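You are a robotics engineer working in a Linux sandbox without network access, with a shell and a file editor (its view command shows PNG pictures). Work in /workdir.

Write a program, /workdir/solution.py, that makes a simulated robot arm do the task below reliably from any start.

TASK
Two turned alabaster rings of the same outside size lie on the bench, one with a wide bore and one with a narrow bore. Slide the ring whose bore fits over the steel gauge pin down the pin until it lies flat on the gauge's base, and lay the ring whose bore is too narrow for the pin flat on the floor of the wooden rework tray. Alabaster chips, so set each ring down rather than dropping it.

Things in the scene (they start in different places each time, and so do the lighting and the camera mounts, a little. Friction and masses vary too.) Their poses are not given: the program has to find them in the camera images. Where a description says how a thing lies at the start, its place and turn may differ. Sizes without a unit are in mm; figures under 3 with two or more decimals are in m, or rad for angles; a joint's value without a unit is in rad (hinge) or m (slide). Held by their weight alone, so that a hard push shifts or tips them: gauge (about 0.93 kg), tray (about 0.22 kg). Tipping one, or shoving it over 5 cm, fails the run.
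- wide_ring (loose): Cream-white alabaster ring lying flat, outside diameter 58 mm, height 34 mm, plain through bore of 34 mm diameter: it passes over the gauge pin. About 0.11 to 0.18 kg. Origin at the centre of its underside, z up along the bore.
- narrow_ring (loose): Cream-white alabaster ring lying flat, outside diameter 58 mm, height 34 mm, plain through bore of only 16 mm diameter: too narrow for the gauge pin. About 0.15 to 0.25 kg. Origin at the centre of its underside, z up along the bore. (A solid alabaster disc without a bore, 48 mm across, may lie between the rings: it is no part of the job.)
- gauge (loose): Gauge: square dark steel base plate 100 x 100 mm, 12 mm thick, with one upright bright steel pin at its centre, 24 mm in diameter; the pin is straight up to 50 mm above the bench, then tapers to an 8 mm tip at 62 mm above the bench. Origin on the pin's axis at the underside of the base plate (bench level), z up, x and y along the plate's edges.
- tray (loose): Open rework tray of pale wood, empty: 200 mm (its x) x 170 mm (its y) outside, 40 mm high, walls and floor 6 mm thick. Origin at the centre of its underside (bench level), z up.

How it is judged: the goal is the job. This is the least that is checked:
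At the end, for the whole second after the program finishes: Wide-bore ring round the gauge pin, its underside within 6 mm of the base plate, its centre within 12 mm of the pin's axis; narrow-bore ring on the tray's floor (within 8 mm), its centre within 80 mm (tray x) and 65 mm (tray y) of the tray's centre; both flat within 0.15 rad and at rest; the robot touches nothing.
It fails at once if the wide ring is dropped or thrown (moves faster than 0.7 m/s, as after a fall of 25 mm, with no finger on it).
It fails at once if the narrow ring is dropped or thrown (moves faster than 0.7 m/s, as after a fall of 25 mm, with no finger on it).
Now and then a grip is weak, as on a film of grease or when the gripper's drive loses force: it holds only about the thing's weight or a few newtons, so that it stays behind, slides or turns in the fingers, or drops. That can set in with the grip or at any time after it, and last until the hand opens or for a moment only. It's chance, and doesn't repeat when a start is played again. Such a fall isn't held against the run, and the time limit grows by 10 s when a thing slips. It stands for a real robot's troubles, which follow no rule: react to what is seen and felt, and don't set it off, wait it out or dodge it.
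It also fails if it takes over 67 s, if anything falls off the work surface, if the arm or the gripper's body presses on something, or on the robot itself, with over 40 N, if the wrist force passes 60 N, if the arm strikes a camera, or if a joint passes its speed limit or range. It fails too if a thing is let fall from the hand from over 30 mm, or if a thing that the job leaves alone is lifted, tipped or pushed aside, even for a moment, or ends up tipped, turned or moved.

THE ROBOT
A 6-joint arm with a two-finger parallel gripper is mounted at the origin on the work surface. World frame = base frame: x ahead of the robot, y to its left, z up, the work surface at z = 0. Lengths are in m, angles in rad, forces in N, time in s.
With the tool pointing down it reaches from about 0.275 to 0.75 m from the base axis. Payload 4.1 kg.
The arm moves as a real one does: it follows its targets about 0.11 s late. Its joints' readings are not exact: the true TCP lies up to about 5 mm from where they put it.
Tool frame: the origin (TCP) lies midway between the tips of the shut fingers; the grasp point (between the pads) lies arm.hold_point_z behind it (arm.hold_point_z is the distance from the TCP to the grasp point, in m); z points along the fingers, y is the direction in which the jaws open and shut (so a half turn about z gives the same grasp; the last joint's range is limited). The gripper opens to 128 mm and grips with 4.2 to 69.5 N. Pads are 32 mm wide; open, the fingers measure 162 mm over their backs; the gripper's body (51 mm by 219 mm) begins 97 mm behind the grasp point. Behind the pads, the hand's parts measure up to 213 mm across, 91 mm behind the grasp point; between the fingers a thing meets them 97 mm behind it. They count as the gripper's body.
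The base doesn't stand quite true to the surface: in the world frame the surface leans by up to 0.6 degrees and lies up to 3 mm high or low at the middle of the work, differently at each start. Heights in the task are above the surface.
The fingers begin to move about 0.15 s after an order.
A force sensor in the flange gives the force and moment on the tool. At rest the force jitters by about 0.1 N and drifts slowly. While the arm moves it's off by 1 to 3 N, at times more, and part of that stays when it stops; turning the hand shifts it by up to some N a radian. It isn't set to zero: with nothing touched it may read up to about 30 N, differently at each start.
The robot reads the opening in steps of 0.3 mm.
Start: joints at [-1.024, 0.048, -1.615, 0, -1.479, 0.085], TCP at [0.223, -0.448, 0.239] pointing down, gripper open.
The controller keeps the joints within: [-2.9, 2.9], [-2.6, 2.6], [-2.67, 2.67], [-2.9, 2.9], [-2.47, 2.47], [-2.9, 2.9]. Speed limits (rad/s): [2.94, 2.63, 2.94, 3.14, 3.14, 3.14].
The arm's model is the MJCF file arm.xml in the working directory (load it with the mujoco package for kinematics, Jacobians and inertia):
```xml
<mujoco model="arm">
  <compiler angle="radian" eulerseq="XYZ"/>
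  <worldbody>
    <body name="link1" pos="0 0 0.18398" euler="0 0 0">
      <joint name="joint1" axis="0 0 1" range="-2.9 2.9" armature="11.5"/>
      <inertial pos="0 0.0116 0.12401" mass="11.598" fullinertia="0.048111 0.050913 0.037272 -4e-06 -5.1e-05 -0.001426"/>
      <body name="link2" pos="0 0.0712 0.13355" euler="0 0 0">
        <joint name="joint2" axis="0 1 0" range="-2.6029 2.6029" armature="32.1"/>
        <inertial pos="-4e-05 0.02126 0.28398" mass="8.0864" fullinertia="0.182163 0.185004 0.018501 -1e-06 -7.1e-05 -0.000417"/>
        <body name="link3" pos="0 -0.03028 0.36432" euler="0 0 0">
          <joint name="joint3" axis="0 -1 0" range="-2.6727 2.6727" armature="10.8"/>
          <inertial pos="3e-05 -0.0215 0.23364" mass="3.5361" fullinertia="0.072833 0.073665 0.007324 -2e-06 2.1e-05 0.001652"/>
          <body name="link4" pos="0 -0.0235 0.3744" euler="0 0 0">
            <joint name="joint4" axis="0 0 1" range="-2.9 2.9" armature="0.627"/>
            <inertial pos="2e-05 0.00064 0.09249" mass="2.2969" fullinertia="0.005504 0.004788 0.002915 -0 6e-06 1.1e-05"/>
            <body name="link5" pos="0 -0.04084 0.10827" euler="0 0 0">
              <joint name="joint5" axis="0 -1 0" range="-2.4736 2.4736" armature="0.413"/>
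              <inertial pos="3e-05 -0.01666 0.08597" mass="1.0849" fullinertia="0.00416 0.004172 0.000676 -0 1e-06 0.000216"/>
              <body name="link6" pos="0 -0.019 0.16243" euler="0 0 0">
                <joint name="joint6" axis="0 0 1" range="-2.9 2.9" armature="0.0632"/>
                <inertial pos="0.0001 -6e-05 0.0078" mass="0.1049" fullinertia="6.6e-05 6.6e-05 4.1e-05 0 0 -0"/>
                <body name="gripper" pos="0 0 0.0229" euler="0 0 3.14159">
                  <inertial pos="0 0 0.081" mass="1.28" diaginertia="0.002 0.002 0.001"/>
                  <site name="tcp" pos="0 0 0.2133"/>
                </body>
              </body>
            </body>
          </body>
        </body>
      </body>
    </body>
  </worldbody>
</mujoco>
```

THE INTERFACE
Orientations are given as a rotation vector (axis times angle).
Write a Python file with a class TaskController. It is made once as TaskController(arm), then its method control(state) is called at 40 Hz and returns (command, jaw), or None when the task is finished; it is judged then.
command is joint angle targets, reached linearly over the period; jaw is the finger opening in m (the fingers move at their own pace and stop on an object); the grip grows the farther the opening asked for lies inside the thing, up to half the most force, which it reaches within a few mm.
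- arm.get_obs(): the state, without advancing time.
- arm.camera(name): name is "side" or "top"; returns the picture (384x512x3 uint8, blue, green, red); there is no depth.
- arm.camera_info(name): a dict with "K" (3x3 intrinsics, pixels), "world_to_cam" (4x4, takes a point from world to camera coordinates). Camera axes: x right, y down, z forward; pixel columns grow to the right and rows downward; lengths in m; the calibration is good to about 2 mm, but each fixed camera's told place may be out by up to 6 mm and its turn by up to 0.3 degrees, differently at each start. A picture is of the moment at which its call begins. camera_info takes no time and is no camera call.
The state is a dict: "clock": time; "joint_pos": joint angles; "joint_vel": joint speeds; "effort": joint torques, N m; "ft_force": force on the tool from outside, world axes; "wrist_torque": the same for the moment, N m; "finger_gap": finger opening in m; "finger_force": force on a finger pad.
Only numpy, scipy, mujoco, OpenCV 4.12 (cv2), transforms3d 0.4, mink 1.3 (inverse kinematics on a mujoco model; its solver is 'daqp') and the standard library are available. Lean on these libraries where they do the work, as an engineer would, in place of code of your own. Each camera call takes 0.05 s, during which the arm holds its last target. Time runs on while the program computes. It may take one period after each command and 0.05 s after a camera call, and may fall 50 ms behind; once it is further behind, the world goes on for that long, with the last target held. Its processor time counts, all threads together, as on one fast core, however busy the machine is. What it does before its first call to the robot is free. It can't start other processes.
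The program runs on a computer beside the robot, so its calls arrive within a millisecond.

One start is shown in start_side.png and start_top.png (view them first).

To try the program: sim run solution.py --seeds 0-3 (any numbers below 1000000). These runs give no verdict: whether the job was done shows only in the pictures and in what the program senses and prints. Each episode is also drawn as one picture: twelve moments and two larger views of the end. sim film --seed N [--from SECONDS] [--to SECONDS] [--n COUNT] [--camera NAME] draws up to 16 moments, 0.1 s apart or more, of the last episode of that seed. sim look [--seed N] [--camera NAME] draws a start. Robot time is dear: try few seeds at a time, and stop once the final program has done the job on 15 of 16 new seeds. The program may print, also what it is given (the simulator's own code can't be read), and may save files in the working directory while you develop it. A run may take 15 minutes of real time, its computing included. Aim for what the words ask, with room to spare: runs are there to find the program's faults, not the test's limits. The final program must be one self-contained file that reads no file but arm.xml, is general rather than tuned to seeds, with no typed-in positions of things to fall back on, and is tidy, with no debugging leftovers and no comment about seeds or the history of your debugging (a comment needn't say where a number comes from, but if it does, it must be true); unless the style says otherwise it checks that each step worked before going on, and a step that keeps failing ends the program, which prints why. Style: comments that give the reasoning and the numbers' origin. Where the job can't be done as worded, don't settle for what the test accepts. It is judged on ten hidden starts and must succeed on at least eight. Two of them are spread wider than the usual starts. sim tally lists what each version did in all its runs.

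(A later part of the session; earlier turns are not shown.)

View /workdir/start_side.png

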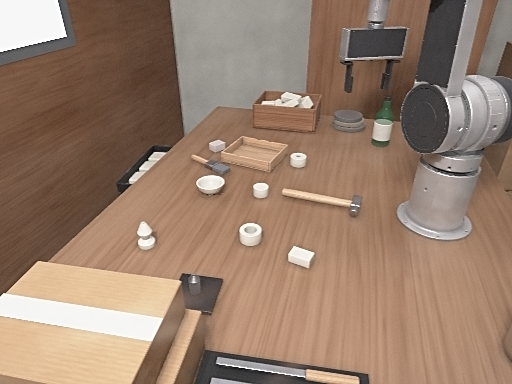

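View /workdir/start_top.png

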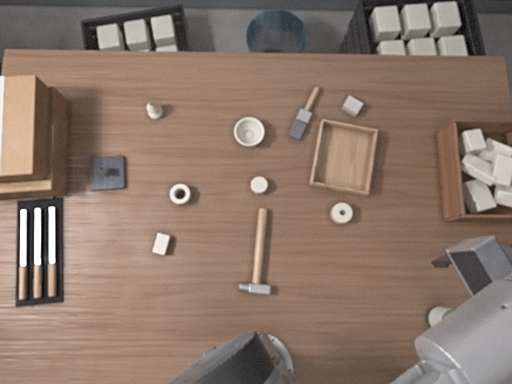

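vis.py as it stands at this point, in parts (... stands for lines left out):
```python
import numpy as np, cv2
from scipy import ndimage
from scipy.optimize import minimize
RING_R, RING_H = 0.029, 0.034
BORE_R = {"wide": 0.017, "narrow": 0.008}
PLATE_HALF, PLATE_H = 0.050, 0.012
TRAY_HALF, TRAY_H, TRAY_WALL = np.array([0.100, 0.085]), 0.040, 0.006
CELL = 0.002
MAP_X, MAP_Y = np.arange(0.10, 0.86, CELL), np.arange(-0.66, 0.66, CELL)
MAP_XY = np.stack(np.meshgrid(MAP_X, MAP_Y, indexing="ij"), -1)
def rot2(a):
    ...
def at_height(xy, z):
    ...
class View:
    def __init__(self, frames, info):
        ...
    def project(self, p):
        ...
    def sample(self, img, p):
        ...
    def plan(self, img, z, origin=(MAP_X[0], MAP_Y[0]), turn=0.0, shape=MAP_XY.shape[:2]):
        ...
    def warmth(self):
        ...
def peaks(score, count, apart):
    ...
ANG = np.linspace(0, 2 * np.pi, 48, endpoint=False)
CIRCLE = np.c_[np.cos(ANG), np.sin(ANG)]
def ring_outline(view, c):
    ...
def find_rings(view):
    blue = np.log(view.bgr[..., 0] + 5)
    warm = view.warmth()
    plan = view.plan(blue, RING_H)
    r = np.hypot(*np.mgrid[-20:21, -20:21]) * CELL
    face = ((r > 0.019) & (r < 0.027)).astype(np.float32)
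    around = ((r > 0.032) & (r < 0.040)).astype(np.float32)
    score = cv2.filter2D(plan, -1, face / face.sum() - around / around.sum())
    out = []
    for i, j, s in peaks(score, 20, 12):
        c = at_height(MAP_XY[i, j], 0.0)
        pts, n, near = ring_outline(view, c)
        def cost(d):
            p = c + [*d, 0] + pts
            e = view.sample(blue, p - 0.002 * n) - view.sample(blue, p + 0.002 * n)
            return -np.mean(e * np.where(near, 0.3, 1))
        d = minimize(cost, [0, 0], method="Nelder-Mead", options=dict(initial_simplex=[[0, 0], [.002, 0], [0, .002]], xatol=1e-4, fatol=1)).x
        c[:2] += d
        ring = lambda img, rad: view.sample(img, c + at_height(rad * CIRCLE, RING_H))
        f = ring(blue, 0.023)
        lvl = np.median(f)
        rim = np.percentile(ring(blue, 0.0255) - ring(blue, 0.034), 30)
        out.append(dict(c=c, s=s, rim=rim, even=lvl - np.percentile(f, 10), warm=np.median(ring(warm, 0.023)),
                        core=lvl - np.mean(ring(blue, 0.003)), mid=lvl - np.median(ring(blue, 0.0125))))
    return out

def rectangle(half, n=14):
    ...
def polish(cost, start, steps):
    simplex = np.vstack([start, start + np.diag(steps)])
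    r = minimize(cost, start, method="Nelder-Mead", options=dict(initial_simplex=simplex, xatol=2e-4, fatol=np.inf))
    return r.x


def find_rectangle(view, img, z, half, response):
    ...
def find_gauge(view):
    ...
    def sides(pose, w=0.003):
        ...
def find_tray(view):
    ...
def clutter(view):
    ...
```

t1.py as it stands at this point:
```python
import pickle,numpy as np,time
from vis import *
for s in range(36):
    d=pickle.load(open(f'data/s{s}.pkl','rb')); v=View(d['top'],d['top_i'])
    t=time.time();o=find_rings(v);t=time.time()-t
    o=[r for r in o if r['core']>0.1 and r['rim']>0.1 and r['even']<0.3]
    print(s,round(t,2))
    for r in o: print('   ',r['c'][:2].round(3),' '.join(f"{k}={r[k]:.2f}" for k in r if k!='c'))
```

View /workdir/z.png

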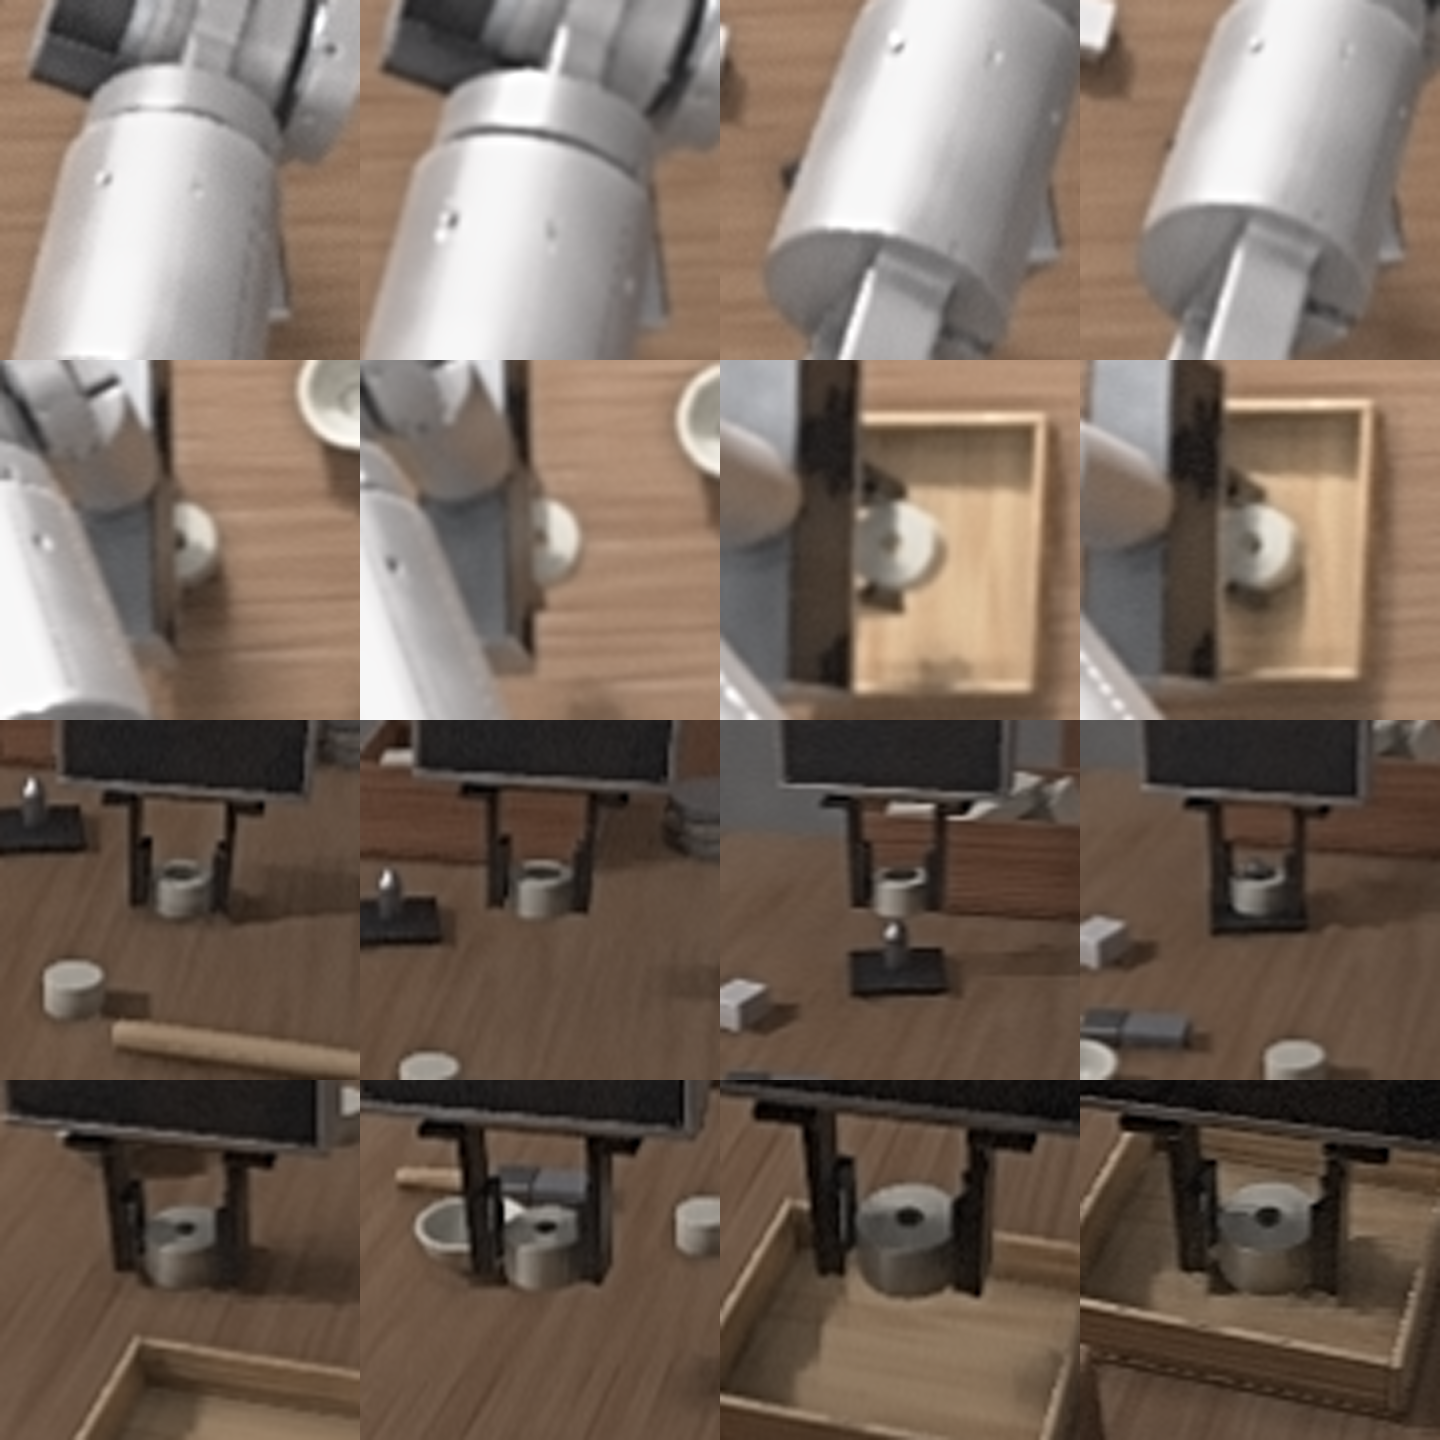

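```bash
cd /workdir; cat > solution.py <<'E'
"""Sort two alabaster rings: the wide bore onto the gauge pin, the narrow bore into the tray.

The top camera finds everything while the arm stands aside. It is only good to about 10 mm
(camera mount plus joint readings), so heights and the last millimetres over the pin are found
by touch. The job runs as a loop of "look, then move a ring that is not yet home", which makes
the recovery from a slip and the final check the same code as the first attempt.
"""
from typing import NamedTuple

import cv2
import mink
import mujoco
import numpy as np
from scipy import ndimage
from scipy.optimize import minimize

# Sizes from the task description (m).
RING_R, RING_H = 0.029, 0.034
PLATE_HALF, PLATE_H = np.array([0.050, 0.050]), 0.012
PIN_R, PIN_TOP = 0.012, 0.062
TRAY_HALF, TRAY_H, TRAY_WALL = np.array([0.100, 0.085]), 0.040, 0.006
PAD_HALF, FINGER_THICK = 0.016, 0.017     # 32 mm pads; (162 - 128) / 2
FLANGE_TO_TCP = 0.2133                    # arm.xml
REACH = (0.275, 0.75)
DT = 1 / 40

# Fingertips this far above the ring's underside: the pads cover most of the ring, and the tips
# still clear the bench when its height and the TCP are both off.
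GRIP_Z = 0.010
# The ring's underside travels 28 mm above the pin, so it clears even if it has slid in the pads.
CARRY_Z = GRIP_Z + PIN_TOP + 0.028
SQUEEZE = 2 * RING_R - 0.013    # deep enough for the full grip; empty jaws close visibly to it
RELEASE = 2 * RING_R + 0.022
# The arm runs on for 0.11 s after a stop, which gave about 20 N on hard contact at 15 mm/s.
FEEL_SPEED, LAND_SPEED = 0.018, 0.010
TOUCH_FORCE = 4.0               # N, above the sensor's 1 to 3 N error in motion
TOUCH_MOMENT = 0.12             # N m: 0.5 N at the fingertips, while the gauge slides at about 3 N
# A landing this much early is still bench tilt or a ring hanging low in the pads. Were the ring
# caught on something instead, it would fall less than the 25 mm that count as a drop.
EARLY = 0.015
MAX_TRIES = 4

# Plan view of the bench in front of the robot; cells are a little finer than a camera pixel.
CELL = 0.002
MAP_XY = np.stack(np.meshgrid(np.arange(0.10, 0.86, CELL), np.arange(-0.66, 0.66, CELL),
                              indexing="ij"), -1)
CIRCLE = np.array([[np.cos(a), np.sin(a)] for a in np.linspace(0, 2 * np.pi, 48, endpoint=False)])


class Setback(Exception):
    """A step did not work; look again and retry."""


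class GiveUp(Exception):
    """The job cannot be finished."""


# ---------------------------------------------------------------------------------- geometry

def rot2(angle):
    c, s = np.cos(angle), np.sin(angle)
    return np.array([[c, -s], [s, c]])


def at_height(xy, z):
    xy = np.asarray(xy, float)
    return np.concatenate([xy, np.broadcast_to(z, xy.shape[:-1])[..., None]], -1)


def outside(xy, pose, half):
    """How far points lie outside a rectangle at pose (x, y, turn); negative inside."""
    d = np.abs((xy - pose[:2]) @ rot2(pose[2])) - half
    return np.linalg.norm(np.maximum(d, 0), axis=-1) + np.minimum(d.max(-1), 0)


def map_value(grid, xy):
    index = np.moveaxis((xy - MAP_XY[0, 0]) / CELL, -1, 0)
    return ndimage.map_coordinates(grid, index, order=1, mode="nearest")


# ------------------------------------------------------------------------------------ vision

class View:
    """A picture (the mean of a few frames, against noise) with its calibration."""

    def __init__(self, frames, info):
        bgr = np.mean(frames, axis=0).astype(np.float32)
        # Log channels make contrasts independent of the lighting. Blue sets alabaster off best
        # from wood; warmth (red over blue) tells wood from steel, and shadows hardly change it.
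        self.blue, self.green, self.red = cv2.split(np.log(bgr + 5))
        self.warmth = self.red - self.blue
        world_to_cam = np.asarray(info["world_to_cam"])
        self.P = np.asarray(info["K"]) @ world_to_cam[:3]
        self.eye = np.linalg.inv(world_to_cam)[:3, 3]

    def sample(self, channel, xy, z):
        h = at_height(xy, z) @ self.P[:, :3].T + self.P[:, 3]
        rows, cols = h[..., 1] / h[..., 2], h[..., 0] / h[..., 2]
        return ndimage.map_coordinates(channel, [rows, cols], order=1, mode="nearest")

    def plan(self, channel, z, origin=MAP_XY[0, 0], turn=0.0, shape=MAP_XY.shape[:2]):
        """The picture redrawn on the level plane at height z: rows along x, columns along y."""
        cell_to_world = np.zeros((4, 3))
        cell_to_world[:2, :2] = CELL * rot2(turn)[:, ::-1]
        cell_to_world[:, 2] = [*origin, z, 1]
        return cv2.warpPerspective(channel, self.P @ cell_to_world, shape[::-1],
                                   flags=cv2.INTER_LINEAR | cv2.WARP_INVERSE_MAP,
                                   borderMode=cv2.BORDER_REPLICATE)

    def raised(self, xy, z_from, z_to):
        """Where a point taken to be at height z_from lies if it is really at z_to."""
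        return self.eye[:2] + (xy - self.eye[:2]) * (self.eye[2] - z_to) / (self.eye[2] - z_from)

    def outline_contrast(self, channel, points, normals, height, width):
        """Inside minus outside along an upright thing's outline, which is its foot on the sides
        that face the camera and its top edge on the others."""
        facing = np.sum(normals * (self.eye[:2] - points), -1) > 0
        z = np.where(facing, 0.0, height)
        inner = self.sample(channel, points - width * normals, z)
        return inner - self.sample(channel, points + width * normals, z), facing


def peaks(score, count, apart):
    score = score.copy()
    for _ in range(count):
        i, j = np.unravel_index(np.argmax(score), score.shape)
        yield i, j, score[i, j]
        score[max(i - apart, 0):i + apart + 1, max(j - apart, 0):j + apart + 1] = -np.inf


def maximise(score, start, steps):
    options = dict(initial_simplex=np.vstack([start, start + np.diag(steps)]),
                   xatol=2e-4, fatol=np.inf)
    return minimize(lambda x: -score(x), start, method="Nelder-Mead", options=options).x


def find_rings(view):
    """(kind, xy) of each flat ring, best first, taking it to lie on the bench."""
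    r = np.hypot(*np.mgrid[-20:21, -20:21]) * CELL
    face = (r > 0.019) & (r < 0.027)        # stone on either ring
    around = (r > 0.032) & (r < 0.040)
    kernel = (face / face.sum() - around / around.sum()).astype(np.float32)
    score = cv2.filter2D(view.plan(view.blue, RING_H), -1, kernel)

    def fit(xy):
        # The foot lies in the ring's own shade, so the crisp top edge counts for more.
        contrast, facing = view.outline_contrast(view.blue, xy + RING_R * CIRCLE, CIRCLE,
                                                 RING_H, 0.002)
        return np.mean(contrast * np.where(facing, 0.3, 1.0))

    rings = []
    for i, j, _ in peaks(score, 20, 12):
        xy = maximise(fit, MAP_XY[i, j], [CELL, CELL])
        core, between, stone, edge, beyond = (view.sample(view.blue, xy + radius * CIRCLE, RING_H)
                                              for radius in (0.003, 0.0125, 0.023, 0.0255, 0.034))
        # In recorded pictures rings gave an edge contrast over 0.55, a face even within 0.1 and
        # a bore darker by over 0.7. The disc, bowl and blocks have no dark centre.
        level = np.median(stone)
        if (np.percentile(edge - beyond, 30) > 0.2 and level - np.percentile(stone, 10) < 0.3
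                and level - np.median(core) > 0.3):
            # 12.5 mm from the axis lies between the two bores' radii.
            rings.append(("wide" if level - np.median(between) > 0.3 else "narrow", xy))
    return rings


def find_rectangles(view, channel, z, half, response):
    """Candidates (score, pose) near the arm's reach for a level rectangle, best first.
    response(inner, on, outer) rates one spot of a side; the weakest side counts extra."""
    centre, n = MAP_XY.mean((0, 1)), 640
    grid = (np.stack(np.mgrid[:n, :n], -1) - n / 2) * CELL
    hx, hy = np.round(half / CELL).astype(int)
    length = int(1.8 * min(hx, hy)) | 1
    found = []
    for turn in np.radians(np.arange(0, 90, 3)):
        plan = view.plan(channel, z, centre + rot2(turn) @ grid[0, 0], turn, (n, n))
        lines = []
        for axis, window in ((0, (length, 1)), (1, (1, length))):
            before, after = np.roll(plan, 3, axis), np.roll(plan, -3, axis)
            for rating in (response(after, plan, before), response(before, plan, after)):
                lines.append(cv2.dilate(cv2.blur(rating, window), np.ones((3, 3))))
        for a, b, quarter in {(hx, hy, 0.0), (hy, hx, 0.0 if hx == hy else np.pi / 2)}:
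            sides = np.array([np.roll(line, shift, axis) for line, shift, axis
                              in zip(lines, (a, -a, b, -b), (0, 0, 1, 1))])
            for i, j, score in peaks(0.75 * sides.min(0) + 0.25 * sides.mean(0), 5, 30):
                xy = centre + rot2(turn) @ grid[i, j]
                if xy[0] > 0.1 and np.hypot(*xy) < REACH[1] + 0.07:
                    found.append((score, np.r_[xy, turn + quarter]))
    return sorted(found, key=lambda candidate: -candidate[0])


def find_gauge(view):
    """Pose of the gauge's plate: a square that is greyer and darker than the bench all round."""
    steel = -view.warmth - 0.25 * view.red
    normals = np.repeat([[[1, 0]], [[0, 1]], [[-1, 0]], [[0, -1]]], 14, axis=1)
    along = np.linspace(-0.85, 0.85, 14)[:, None]
    points = (normals + along * normals[..., ::-1]) * PLATE_HALF

    def contrast(pose, width):
        R = rot2(pose[2])
        return view.outline_contrast(steel, pose[:2] + points @ R.T, normals @ R.T,
                                     PLATE_H, width)[0]

    def weakest_side(pose):
        return np.percentile(contrast(pose, 0.006), 30, axis=1).min()

    candidates = find_rectangles(view, steel, PLATE_H / 2, PLATE_HALF,
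                                 lambda inner, on, outer: np.clip(inner - outer, -0.3, 0.3))
    pose = max((pose for _, pose in candidates), key=weakest_side)
    for width in (0.008, 0.004):
        pose = maximise(lambda p: contrast(p, width).mean(), pose, [0.003, 0.003, 0.05])
    if weakest_side(pose) < 0.08:
        raise GiveUp("the gauge is not in sight")
    return pose


def find_tray(view):
    """Pose of the tray. It is wood on wood, so it is found by its rim, a thin bright line."""
    candidates = find_rectangles(
        view, view.green, TRAY_H, TRAY_HALF - TRAY_WALL / 2,
        lambda inner, on, outer: np.clip(on - (inner + outer) / 2, -0.25, 0.25))
    wood = np.median(view.plan(view.warmth, 0.0))
    floor = np.mgrid[-0.8:0.8:15j, -0.8:0.8:15j].reshape(2, -1).T * TRAY_HALF
    for score, pose in candidates:
        # A rack of tools has bright lines too, but no bare wooden floor between them.
        warmth = view.sample(view.warmth, pose[:2] + floor @ rot2(pose[2]).T, TRAY_H)
        if score > 0.06 and np.percentile(warmth, 15) > 0.5 * wood:
            return pose
    raise GiveUp("the tray is not in sight")


def find_clutter(view, gauge, tray):
    """Plan-view mask of all that stands up from the bench, the tray's floor or the plate."""
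    def against_bench(channel):
        plan = view.plan(channel, RING_H / 2)
        # A median over 200 mm follows the lighting but not the things.
        coarse = cv2.resize(plan, None, fx=0.2, fy=0.2, interpolation=cv2.INTER_AREA)
        bench = cv2.resize(ndimage.median_filter(coarse, 21), plan.shape[::-1])
        return cv2.GaussianBlur(plan - bench, (0, 0), 1)

    # Things are brighter or greyer than the bench; shadows are neither.
    bright, grey = against_bench(view.green) > 0.14, against_bench(view.warmth) < -0.18
    from_tray, from_plate = outside(MAP_XY, tray, TRAY_HALF), outside(MAP_XY, gauge, PLATE_HALF)
    clutter = np.where(from_tray < 0, grey, bright | grey) & (from_plate > 0.004)
    clutter |= (from_tray < 0) & (from_tray > -TRAY_WALL)
    clutter |= np.linalg.norm(MAP_XY - gauge[:2], axis=-1) < PIN_R
    return ndimage.binary_opening(clutter, np.ones((2, 2)))


# ---------------------------------------------------------------------------------- planning

class Ring(NamedTuple):
    xy: np.ndarray
    z: float        # height of what it lies on
    home: bool


class Grasp(NamedTuple):
    score: float
    yaw: float      # direction in which the jaws open
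    opening: float


class Scene:
    """What one look at the bench shows."""

    def __init__(self, view, gauge, tray):
        self.gauge, self.tray = gauge, tray
        self.clutter = find_clutter(view, gauge, tray)
        self.rings = {}
        for kind, xy in find_rings(view):
            in_tray = outside(xy, tray, TRAY_HALF) < -RING_R / 2
            on_plate = outside(xy, gauge, PLATE_HALF) < 0
            z = TRAY_WALL if in_tray else PLATE_H if on_plate else 0.0
            xy = view.raised(xy, RING_H, RING_H + z)
            # Beside the pin a ring's centre is 41 mm from its axis; round it, 5 mm at most.
            on_pin = np.linalg.norm(xy - gauge[:2]) < 0.015
            self.rings.setdefault(kind, Ring(xy, z, on_pin if kind == "wide" else in_tray))

    def others(self, ring):
        """The clutter without this ring, whose image blur and parallax widen by some mm."""
        return self.clutter & (np.linalg.norm(MAP_XY - ring.xy, axis=-1) > RING_R + 0.010)

    def grasp(self, ring, blocked):
        """The jaw direction and opening that leave the most room on both sides of the fingers,
        away from directions found blocked before."""
        near = np.linalg.norm(MAP_XY - ring.xy, axis=-1) < 0.11
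        points = MAP_XY[self.others(ring) & near]
        options = []
        for yaw in np.radians(np.arange(-90, 90, 5)):
            for play in (0.020, 0.016, 0.012, 0.008):
                swept = [RING_R + play + FINGER_THICK, PAD_HALF]
                room = outside(points, np.r_[ring.xy, yaw], swept).min(initial=0.025)
                # Among equals, prefer the direction used for setting down (jaws along x): the
                # camera's error across the jaws then cancels between ring and pin.
                score = min(room, play) + 0.2 * room - 0.002 * abs(yaw)
                score -= sum(0.02 * np.cos(yaw - other) ** 8 for other in blocked)
                options.append(Grasp(score, yaw, 2 * (RING_R + play)))
        return max(options)

    def bend(self, ring, goal):
        """Control point of the carrying curve that keeps best to bare bench, where a ring that
        slips out lands flat and hits nothing."""
        room = ndimage.distance_transform_edt(~self.others(ring)) * CELL
        t = np.linspace(0, 1, 60)[:, None]
        across = rot2(np.pi / 2) @ (goal - ring.xy) / np.linalg.norm(goal - ring.xy)

        def cost(control):
            path = bezier(ring.xy, control, goal, t)
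            radius = np.linalg.norm(path, axis=1)
            beyond_reach = np.abs(radius - np.clip(radius, REACH[0] + 0.03, REACH[1] - 0.05))
            crowding = np.clip(1 - map_value(room, path) / (2 * RING_R), 0, 1)
            weight = 1 + 10 * crowding + 1000 * beyond_reach
            return weight[1:] @ np.linalg.norm(np.diff(path, axis=0), axis=1)

        return min((ring.xy + share * (goal - ring.xy) + side * across
                    for share in (0.1, 0.5, 0.9) for side in np.linspace(-0.3, 0.3, 13)), key=cost)

    def free_spot(self, near):
        """The closest patch of bare bench with room for a ring and the open fingers."""
        taken = (self.clutter | (outside(MAP_XY, self.tray, TRAY_HALF) < 0)
                 | (outside(MAP_XY, self.gauge, PLATE_HALF) < 0))
        room = ndimage.distance_transform_edt(~taken) * CELL
        radius = np.linalg.norm(MAP_XY, axis=-1)
        # Searching from a point towards the middle of the bench keeps clear of the tall boxes.
        inward = near * (1 - np.array([0, 0.5]))
        cost = np.linalg.norm(MAP_XY - inward, axis=-1) + 100 * np.maximum(0.075 - room, 0)
        cost[(radius < REACH[0] + 0.05) | (radius > REACH[1] - 0.05)] = np.inf
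        return MAP_XY[np.unravel_index(np.argmin(cost), cost.shape)]


def bezier(start, control, end, t):
    return (1 - t) ** 2 * start + 2 * t * (1 - t) * control + t ** 2 * end


# ----------------------------------------------------------------------------------- control

class TaskController:
    """The steps are generators that set pos, yaw and jaw, and yield once per control period."""

    def __init__(self, arm):
        self.arm = arm
        self.model = mink.Configuration(mujoco.MjModel.from_xml_path("arm.xml"))
        self.tcp_task = mink.FrameTask("tcp", "site", position_cost=1.0, orientation_cost=1.0)
        self.limits = [mink.ConfigurationLimit(self.model.model)]
        self.state = arm.get_obs()
        self.model.update(self.state["joint_pos"])
        start = self.model.get_transform_frame_to_world("tcp", "site")
        jaw_axis = start.rotation().as_matrix()[:, 1]
        self.pos, self.yaw = start.translation().copy(), np.arctan2(jaw_axis[1], jaw_axis[0])
        self.jaw = self.state["finger_gap"]
        self.aside = (self.pos.copy(), self.yaw)    # the start pose leaves the top view free
        self.zero = np.zeros(6)
        self.blocked = {"wide": [], "narrow": []}
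        self.steps = self.job()

    def control(self, state):
        self.state = state
        try:
            next(self.steps)
        except StopIteration:
            return None
        except GiveUp as reason:
            print(f"Stopped: {reason}.")
            return None
        c, s = np.cos(self.yaw), np.sin(self.yaw)
        down = mink.SO3.from_matrix(np.array([[-s, c, 0], [c, s, 0], [0, 0, -1]]))
        self.tcp_task.set_target(mink.SE3.from_rotation_and_translation(down, self.pos))
        for _ in range(2):
            step = mink.solve_ik(self.model, [self.tcp_task], 1.0, "daqp", damping=1e-5,
                                 limits=self.limits)
            self.model.integrate_inplace(step, 1.0)
        return self.model.q.copy(), self.jaw

    # The job

    def job(self):
        view = self.look()
        gauge, tray = find_gauge(view), find_tray(view)
        tries = {"wide": 0, "narrow": 0}
        while True:
            scene = yield from self.survey(gauge, tray)
            grasps = {kind: scene.grasp(ring, self.blocked[kind])
                      for kind, ring in scene.rings.items() if not ring.home}
            if not grasps:
                break
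            # The freer ring goes first, since taking it away may free the other.
            for kind in sorted(grasps, key=grasps.get, reverse=True):
                tries[kind] += 1
                if tries[kind] > MAX_TRIES:
                    raise GiveUp(f"the {kind} ring is not in place after {MAX_TRIES} tries")
                try:
                    yield from self.transfer(scene, kind, grasps[kind])
                except Setback as reason:
                    print(f"{self.state['clock']:.1f} s, {kind} ring: {reason}.")
                    yield from self.let_go()
                    break
            yield from self.travel(*self.aside)
            yield from self.wait(0.2)
        for kind in tries:
            if kind not in scene.rings:
                raise GiveUp(f"the {kind} ring is not seen lying flat anywhere")
        print("Done: the wide ring is on the gauge and the narrow ring is in the tray.")

    def look(self):
        return View([self.arm.camera("top") for _ in range(3)], self.arm.camera_info("top"))

    def survey(self, gauge, tray):
        """Look until both rings are seen, as one that has fallen may still be moving."""
        for _ in range(3):
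            scene = Scene(self.look(), gauge, tray)
            if len(scene.rings) == 2:
                break
            yield from self.wait(0.4)
        return scene

    def transfer(self, scene, kind, grasp):
        ring = scene.rings[kind]
        if not REACH[0] - 0.02 < np.linalg.norm(ring.xy) < REACH[1] + 0.02:
            raise GiveUp(f"the {kind} ring lies out of reach")
        goal = (scene.gauge if kind == "wide" else scene.tray)[:2]
        bend = scene.bend(ring, goal)
        yield from self.pick(kind, ring, grasp)
        # With the jaws along x, the long gripper body stays clear of the boxes at the bench's ends.
        yield from self.travel(at_height(goal, CARRY_Z), 0.0, bend)
        self.check_held()
        if kind == "narrow":
            yield from self.set_down(TRAY_WALL)
        elif not (yield from self.thread_on_pin()):
            # Most likely it has turned in the fingers. On the bench it lies flat again.
            yield from self.rise()
            yield from self.travel(at_height(scene.free_spot(goal), CARRY_Z), 0.0)
            yield from self.set_down(0.0)
            raise Setback("would not go down the pin, so it was put back on the bench")
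        yield from self.let_go()

    def pick(self, kind, ring, grasp):
        self.jaw = grasp.opening
        yield from self.travel(at_height(ring.xy, CARRY_Z), grasp.yaw)
        yield from self.move(at_height(ring.xy, ring.z + RING_H + 0.012), 0.8)
        yield from self.tare()
        if (yield from self.feel_down(ring.z + GRIP_Z, FEEL_SPEED)):
            if self.pos[2] > ring.z + GRIP_Z + 0.008:
                self.blocked[kind].append(grasp.yaw)
                raise Setback("a finger came down on something")
            yield from self.move(self.pos + [0, 0, 0.006], 0.3)     # that was the bench
        # Closing slowly lets the first finger slide the ring to the middle without a knock.
        while self.jaw > SQUEEZE:
            self.jaw = max(self.jaw - 0.07 * DT, SQUEEZE)
            yield
        yield from self.wait(0.3)
        if abs(self.state["finger_gap"] - 2 * RING_R) > 0.004:
            raise Setback("the fingers did not close on its diameter")
        yield from self.rise()
        self.check_held()

    def thread_on_pin(self):
        """Lower the ring over the pin, stepping aside at each touch. True once it is seated."""
        seat = PLATE_H + GRIP_Z
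        yield from self.tare()
        for _ in range(8):
            touched = yield from self.feel_down(seat + 0.008, FEEL_SPEED, held=True, sideways=True)
            if not touched:
                touched = yield from self.land(seat)
            if not touched:
                return False
            force, moment = np.split((yield from self.mean_wrench()) - self.zero, 2)
            resting = force[2] > TOUCH_FORCE / 2
            if resting and self.pos[2] < seat + EARLY:
                return True
            # A push on the taper or the shank points to the pin's axis, and shows far more
            # cleanly in the moment than in the force. The axis is then at least 5 mm away (the
            # bore's play), so a step of 4.5 mm cannot overshoot.
            towards, step = np.array([-moment[1], moment[0]]), 0.0045
            if force[2] > 1.5 * TOUCH_FORCE:
                # Resting on the tip, 13 mm or more off. Without the share that friction has in
                # the moment, the rest points to the place of contact.
                towards -= (FLANGE_TO_TCP + GRIP_Z) * force[:2]
                step = 0.009 if self.pos[2] > PIN_TOP + GRIP_Z - 0.010 else step
                yield from self.move(self.pos + [0, 0, 0.005], 0.3)
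            shift = step * towards / np.linalg.norm(towards)
            yield from self.move(self.pos + [*shift, 0.001], 0.4)
            yield from self.wait(0.15)
        return False

    def set_down(self, floor):
        rest = floor + GRIP_Z
        # A ring that has slid in the pads can hang up to its 24 mm of overlap lower.
        yield from self.move(at_height(self.pos[:2], rest + 0.030), 0.9)
        yield from self.tare()
        if not (yield from self.feel_down(rest + 0.008, FEEL_SPEED, held=True)):
            if not (yield from self.land(rest)):
                raise GiveUp("found no floor under the ring")

    def land(self, rest):
        """The last stretch. Under a weak grip the ring just slides up in the pads, so this goes
        deep enough for the fingertips to find the floor instead."""
        return (yield from self.feel_down(rest - GRIP_Z - 0.015, LAND_SPEED, held=True))

    def let_go(self):
        self.jaw = max(self.jaw, RELEASE)
        yield from self.wait(0.5)
        yield from self.rise()

    def check_held(self):
        if self.state["finger_gap"] < (2 * RING_R + SQUEEZE) / 2:
            raise Setback("slipped out of the fingers")

    # Touch

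    def wrench(self):
        return np.r_[self.state["ft_force"], self.state["wrist_torque"]]

    def mean_wrench(self, periods=6):
        total = np.zeros(6)
        for _ in range(periods):
            yield
            total += self.wrench()
        return total / periods

    def tare(self):
        """The sensor's offset changes with every move, so zero it just before each touch."""
        yield from self.wait(0.25)
        self.zero = yield from self.mean_wrench()

    def feel_down(self, z_end, speed, held=False, sideways=False):
        """Descend until something is touched (True) or z_end is reached (False)."""
        def touching(wrench, share=1.0):
            change = wrench - self.zero
            return (change[2] > share * TOUCH_FORCE
                    or sideways and np.hypot(*change[3:5]) > share * TOUCH_MOMENT)

        while self.pos[2] > z_end:
            if held:
                self.check_held()
            # A real contact lasts when the arm stops; the sensor's error in motion mostly fades.
            if touching(self.wrench()) and touching((yield from self.mean_wrench()), 0.75):
                return True
            self.pos = self.pos - [0, 0, speed * DT]
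            yield
        return False

    # Motion

    def wait(self, seconds):
        for _ in range(round(seconds / DT)):
            yield

    def move(self, goal, seconds, yaw=None, control=None):
        """Minimum-jerk move, straight or bent towards a control point."""
        start, start_yaw = self.pos, self.yaw
        control = (start + goal) / 2 if control is None else control
        for u in np.linspace(0, 1, round(seconds / DT) + 1)[1:]:
            t = u ** 3 * (10 - 15 * u + 6 * u ** 2)
            self.pos = bezier(start, control, goal, t)
            if yaw is not None:
                self.yaw = start_yaw + t * (yaw - start_yaw)
            yield

    def rise(self):
        if self.pos[2] < CARRY_Z - 0.001:
            yield from self.move(at_height(self.pos[:2], CARRY_Z), 1.0)

    def travel(self, goal, yaw, bend=None):
        """Move across the bench, above everything on it."""
        # Of the hand's equivalent half turns take the nearest that joint 6 allows. It is near
        # its middle when the jaws open at right angles to the line from the base.
        neutral = np.arctan2(goal[1], goal[0]) - np.pi / 2
        yaw = min((y for y in yaw + np.pi * np.arange(-2, 3) if abs(y - neutral) < 2.55),
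                  key=lambda y: abs(y - self.yaw))
        if bend is None:
            # Bow outwards where the straight line would pass close to the base.
            bend = (self.pos[:2] + goal[:2]) / 2
            bend *= max(1.0, (REACH[0] + 0.125) / np.linalg.norm(bend))
        control = at_height(bend, max(self.pos[2], goal[2]))
        length = np.linalg.norm(control - self.pos) + np.linalg.norm(goal - control)
        # Minimum jerk peaks at 1.9 times the mean speed and at 5.8 length / time^2, so these
        # keep the hand near 1 m/s^2 and its turning under 2 rad/s.
        seconds = max(0.6, 2.4 * np.sqrt(length), abs(yaw - self.yaw))
        yield from self.move(goal, seconds, yaw, control)
E
cat > t3.py <<'E'
import pickle,numpy as np,time,glob,sys
import solution as S
from solution import *
ims=[]
for s in range(36):
    d=pickle.load(open(f'data/s{s}.pkl','rb')); v=View(d['top'],d['top_i'])
    t=time.time();g=find_gauge(v);tr=find_tray(v);t1=time.time(); sc=Scene(v,g,tr)
    im=np.exp(np.dstack([v.plan(c,0.017) for c in (v.blue,v.green,v.red)])-0).clip(0,255).astype(np.uint8); cl=sc.clutter; im[cl]=im[cl]*0.6+np.array([0,90,0])
    px=lambda p:((p-MAP_XY[0,0])/CELL)[...,::-1].round().astype(np.int32)
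    def rect(pose,h,c): cv2.polylines(im,[px(pose[:2]+(np.array([[1,1],[1,-1],[-1,-1],[-1,1]])*h)@rot2(pose[2]).T)],True,c)
    rect(g,PLATE_HALF,(0,0,255)); out=[]
    for k,r in sc.rings.items():
        gr=sc.grasp(r,[]); out.append((k,round(gr.score,3),round(gr.yaw,2),gr.opening)); rect(np.r_[r.xy,gr.yaw],[gr.opening/2+.017,.016],(255,0,0))
        goal=(g if k=='wide' else tr)[:2]
        cv2.polylines(im,[px(bezier(r.xy,sc.bend(r,goal),goal,np.linspace(0,1,30)[:,None]))],False,(0,255,255))
    cv2.circle(im,px(sc.free_spot(g[:2])),14,(255,0,255))
    st=-v.warmth-.25*v.red
    c=find_rectangles(v,st,.006,PLATE_HALF,lambda i,m,o:np.clip(i-o,-.3,.3)); g2=next(x[0] for x in c if np.linalg.norm(x[1][:2]-g[:2])>.03)
    print(s,round(t1-t,1),g.round(4),round(c[0][0],2),round(g2,2),tr.round(3),out)
    ims.append(cv2.resize(im[::-1,::-1],None,fx=.7,fy=.7,interpolation=cv2.INTER_AREA))
cv2.imwrite('z.png',np.vstack([np.hstack(ims[i*4:i*4+4]) for i in range(9)]))
E
python t3.py
```

View /workdir/z.png

```text
0 2.6 [0.4364 0.3606 1.2723] 0.3 0.13 [ 0.561 -0.362  0.105] [('narrow', np.float64(0.025), np.float64(0.0), 0.098), ('wide', np.float64(0.024), np.float64(0.35), 0.098)]
1 2.5 [ 0.5904 -0.3531  0.2755] 0.3 0.18 [0.446 0.407 3.089] [('wide', np.float64(0.025), np.float64(0.0), 0.098), ('narrow', np.float64(0.025), np.float64(0.0), 0.098)]
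2 2.7 [0.3898 0.411  1.3252] 0.3 0.13 [ 0.45  -0.298  2.985] [('wide', np.float64(0.025), np.float64(0.0), 0.098), ('narrow', np.float64(0.025), np.float64(0.0), 0.098)]
3 2.9 [ 0.6014 -0.2792  0.0483] 0.3 0.12 [0.597 0.349 2.985] [('wide', np.float64(0.024), np.float64(-0.35), 0.098), ('narrow', np.float64(0.025), np.float64(0.0), 0.098)]
4 2.9 [ 0.4715 -0.2745  1.3235] 0.3 0.12 [0.515 0.431 2.985] [('wide', np.float64(0.024), np.float64(-0.44), 0.098), ('narrow', np.float64(0.024), np.float64(0.35), 0.098)]
5 2.8 [ 0.5136 -0.4387  1.4318] 0.3 0.12 [0.568 0.33  2.932] [('narrow', np.float64(0.025), np.float64(0.0), 0.098), ('wide', np.float64(0.025), np.float64(0.17), 0.098)]
6 3.5 [ 0.588  -0.3139 -0.0644] 0.29 0.09 [0.579 0.408 3.089] [('wide', np.float64(0.025), np.float64(0.0), 0.098), ('narrow', np.float64(0.025), np.float64(0.0), 0.098)]
7 2.9 [ 0.4865 -0.3818  1.4051] 0.3 0.13 [0.557 0.405 0.105] [('wide', np.float64(0.023), np.float64(0.96), 0.098), ('narrow', np.float64(0.023), np.float64(-0.7), 0.098)]
8 2.9 [0.5295 0.4051 0.1787] 0.3 0.13 [ 0.472 -0.431  3.089] [('narrow', np.float64(0.025), np.float64(0.0), 0.098), ('wide', np.float64(0.025), np.float64(0.0), 0.098)]
9 2.9 [ 0.5584 -0.2814  0.1615] 0.3 0.13 [0.564 0.397 0.157] [('narrow', np.float64(0.025), np.float64(0.0), 0.098), ('wide', np.float64(0.025), np.float64(0.0), 0.098)]
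10 2.8 [ 0.4765 -0.3575  1.3481] 0.3 0.13 [0.638 0.302 0.157] [('wide', np.float64(0.025), np.float64(0.0), 0.098), ('narrow', np.float64(0.024), np.float64(-0.61), 0.098)]
11 2.5 [0.4733 0.2491 1.2889] 0.3 0.16 [ 0.412 -0.41   2.985] [('wide', np.float64(0.024), np.float64(0.26), 0.098), ('narrow', np.float64(0.025), np.float64(0.0), 0.098)]
12 2.4 [0.5432 0.3971 1.387 ] 0.3 0.14 [ 0.41  -0.373  2.985] [('wide', np.float64(0.025), np.float64(0.0), 0.098), ('narrow', np.float64(0.025), np.float64(0.0), 0.098)]
13 2.5 [0.6573 0.2574 1.4267] 0.29 0.1 [ 0.59  -0.286  2.932] [('wide', np.float64(0.025), np.float64(0.0), 0.098), ('narrow', np.float64(0.024), np.float64(0.61), 0.098)]
14 2.7 [ 0.5657 -0.4179  0.2277] 0.3 0.13 [0.43  0.271 0.105] [('wide', np.float64(0.025), np.float64(0.0), 0.098), ('narrow', np.float64(0.023), np.float64(-0.79), 0.098)]
15 2.8 [ 0.4476 -0.4146  1.3029] 0.3 0.13 [0.428 0.41  3.089] [('wide', np.float64(0.025), np.float64(0.0), 0.098), ('narrow', np.float64(0.025), np.float64(0.0), 0.098)]
16 2.7 [0.5596 0.2829 1.4802] 0.29 0.15 [ 0.584 -0.266  0.157] [('narrow', np.float64(0.025), np.float64(0.0), 0.098), ('wide', np.float64(0.025), np.float64(0.0), 0.098)]
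17 2.7 [0.5134 0.3569 1.4904] 0.3 0.1 [ 0.422 -0.409  0.052] [('wide', np.float64(0.025), np.float64(0.0), 0.098), ('narrow', np.float64(0.025), np.float64(0.0), 0.098)]
18 2.6 [0.5633 0.4167 1.3131] 0.22 0.15 [ 0.598 -0.321  0.052] [('narrow', np.float64(0.024), np.float64(0.7), 0.098), ('wide', np.float64(0.025), np.float64(0.0), 0.098)]
19 2.6 [ 0.4938 -0.366   1.3074] 0.3 0.16 [0.413 0.409 0.   ] [('narrow', np.float64(0.025), np.float64(0.0), 0.098), ('wide', np.float64(0.025), np.float64(0.0), 0.098)]
20 2.4 [0.4461 0.25   0.0089] 0.3 0.09 [ 0.431 -0.371  0.209] [('wide', np.float64(0.025), np.float64(0.0), 0.098), ('narrow', np.float64(0.025), np.float64(0.09), 0.098)]
21 2.4 [0.5122 0.3847 1.3265] 0.27 0.1 [ 0.548 -0.356  2.985] [('wide', np.float64(0.025), np.float64(0.0), 0.098), ('narrow', np.float64(0.025), np.float64(0.0), 0.098)]
22 2.4 [0.6212 0.2792 0.0918] 0.3 0.16 [ 0.513 -0.321  0.105] [('wide', np.float64(0.025), np.float64(0.0), 0.098), ('narrow', np.float64(0.025), np.float64(0.0), 0.098)]
23 2.4 [0.6037 0.3443 1.3409] 0.3 0.13 [ 0.474 -0.338  3.037] [('narrow', np.float64(0.025), np.float64(0.0), 0.098), ('wide', np.float64(0.025), np.float64(0.17), 0.098)]
24 2.4 [ 0.4778 -0.3787  0.0195] 0.3 0.2 [0.456 0.43  2.985] [('wide', np.float64(0.024), np.float64(-0.7), 0.098), ('narrow', np.float64(0.024), np.float64(0.61), 0.098)]
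25 2.6 [0.5364 0.307  1.4966] 0.29 0.09 [ 0.508 -0.259  0.105] [('narrow', np.float64(0.025), np.float64(0.0), 0.098), ('wide', np.float64(0.025), np.float64(0.0), 0.098)]
26 2.2 [ 0.4611 -0.2236  0.1247] 0.3 0.12 [0.396 0.356 2.985] [('narrow', np.float64(0.024), np.float64(-0.26), 0.098), ('wide', np.float64(0.025), np.float64(0.0), 0.098)]
27 2.2 [ 0.5013 -0.3378 -0.1063] 0.3 0.14 [0.56  0.385 3.037] [('narrow', np.float64(0.025), np.float64(0.0), 0.098), ('wide', np.float64(0.025), np.float64(0.0), 0.098)]
28 2.1 [0.4645 0.2866 1.2903] 0.3 0.17 [ 0.454 -0.248  0.209] [('narrow', np.float64(0.024), np.float64(-0.52), 0.098), ('wide', np.float64(0.025), np.float64(0.0), 0.098)]
29 2.0 [0.3797 0.2949 1.4398] 0.3 0.11 [ 0.406 -0.252  3.089] [('wide', np.float64(0.025), np.float64(0.17), 0.098), ('narrow', np.float64(0.025), np.float64(0.0), 0.098)]
30 1.9 [0.4799 0.2918 0.0686] 0.3 0.12 [ 0.501 -0.385  2.985] [('wide', np.float64(0.025), np.float64(0.0), 0.098), ('narrow', np.float64(0.025), np.float64(0.0), 0.098)]
31 2.1 [ 0.5156 -0.2823 -0.0143] 0.3 0.12 [0.525 0.433 2.985] [('narrow', np.float64(0.025), np.float64(-0.17), 0.098), ('wide', np.float64(0.025), np.float64(0.0), 0.098)]
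32 2.1 [0.5752 0.4314 1.4671] 0.24 0.15 [ 0.586 -0.328  0.052] [('wide', np.float64(0.025), np.float64(0.0), 0.098), ('narrow', np.float64(0.025), np.float64(0.0), 0.098)]
33 2.0 [0.4856 0.4294 1.4161] 0.3 0.13 [ 0.557 -0.431  0.   ] [('narrow', np.float64(0.025), np.float64(0.0), 0.098), ('wide', np.float64(0.025), np.float64(0.0), 0.098)]
34 2.1 [0.4118 0.3618 0.0867] 0.25 0.09 [ 0.612 -0.241  0.157] [('wide', np.float64(0.025), np.float64(0.0), 0.098), ('narrow', np.float64(0.025), np.float64(0.0), 0.098)]
35 2.2 [ 0.4609 -0.4245  0.2771] 0.3 0.12 [0.578 0.272 0.157] [('wide', np.float64(0.025), np.float64(0.0), 0.098), ('narrow', np.float64(0.024), np.float64(-0.35), 0.098)]
```

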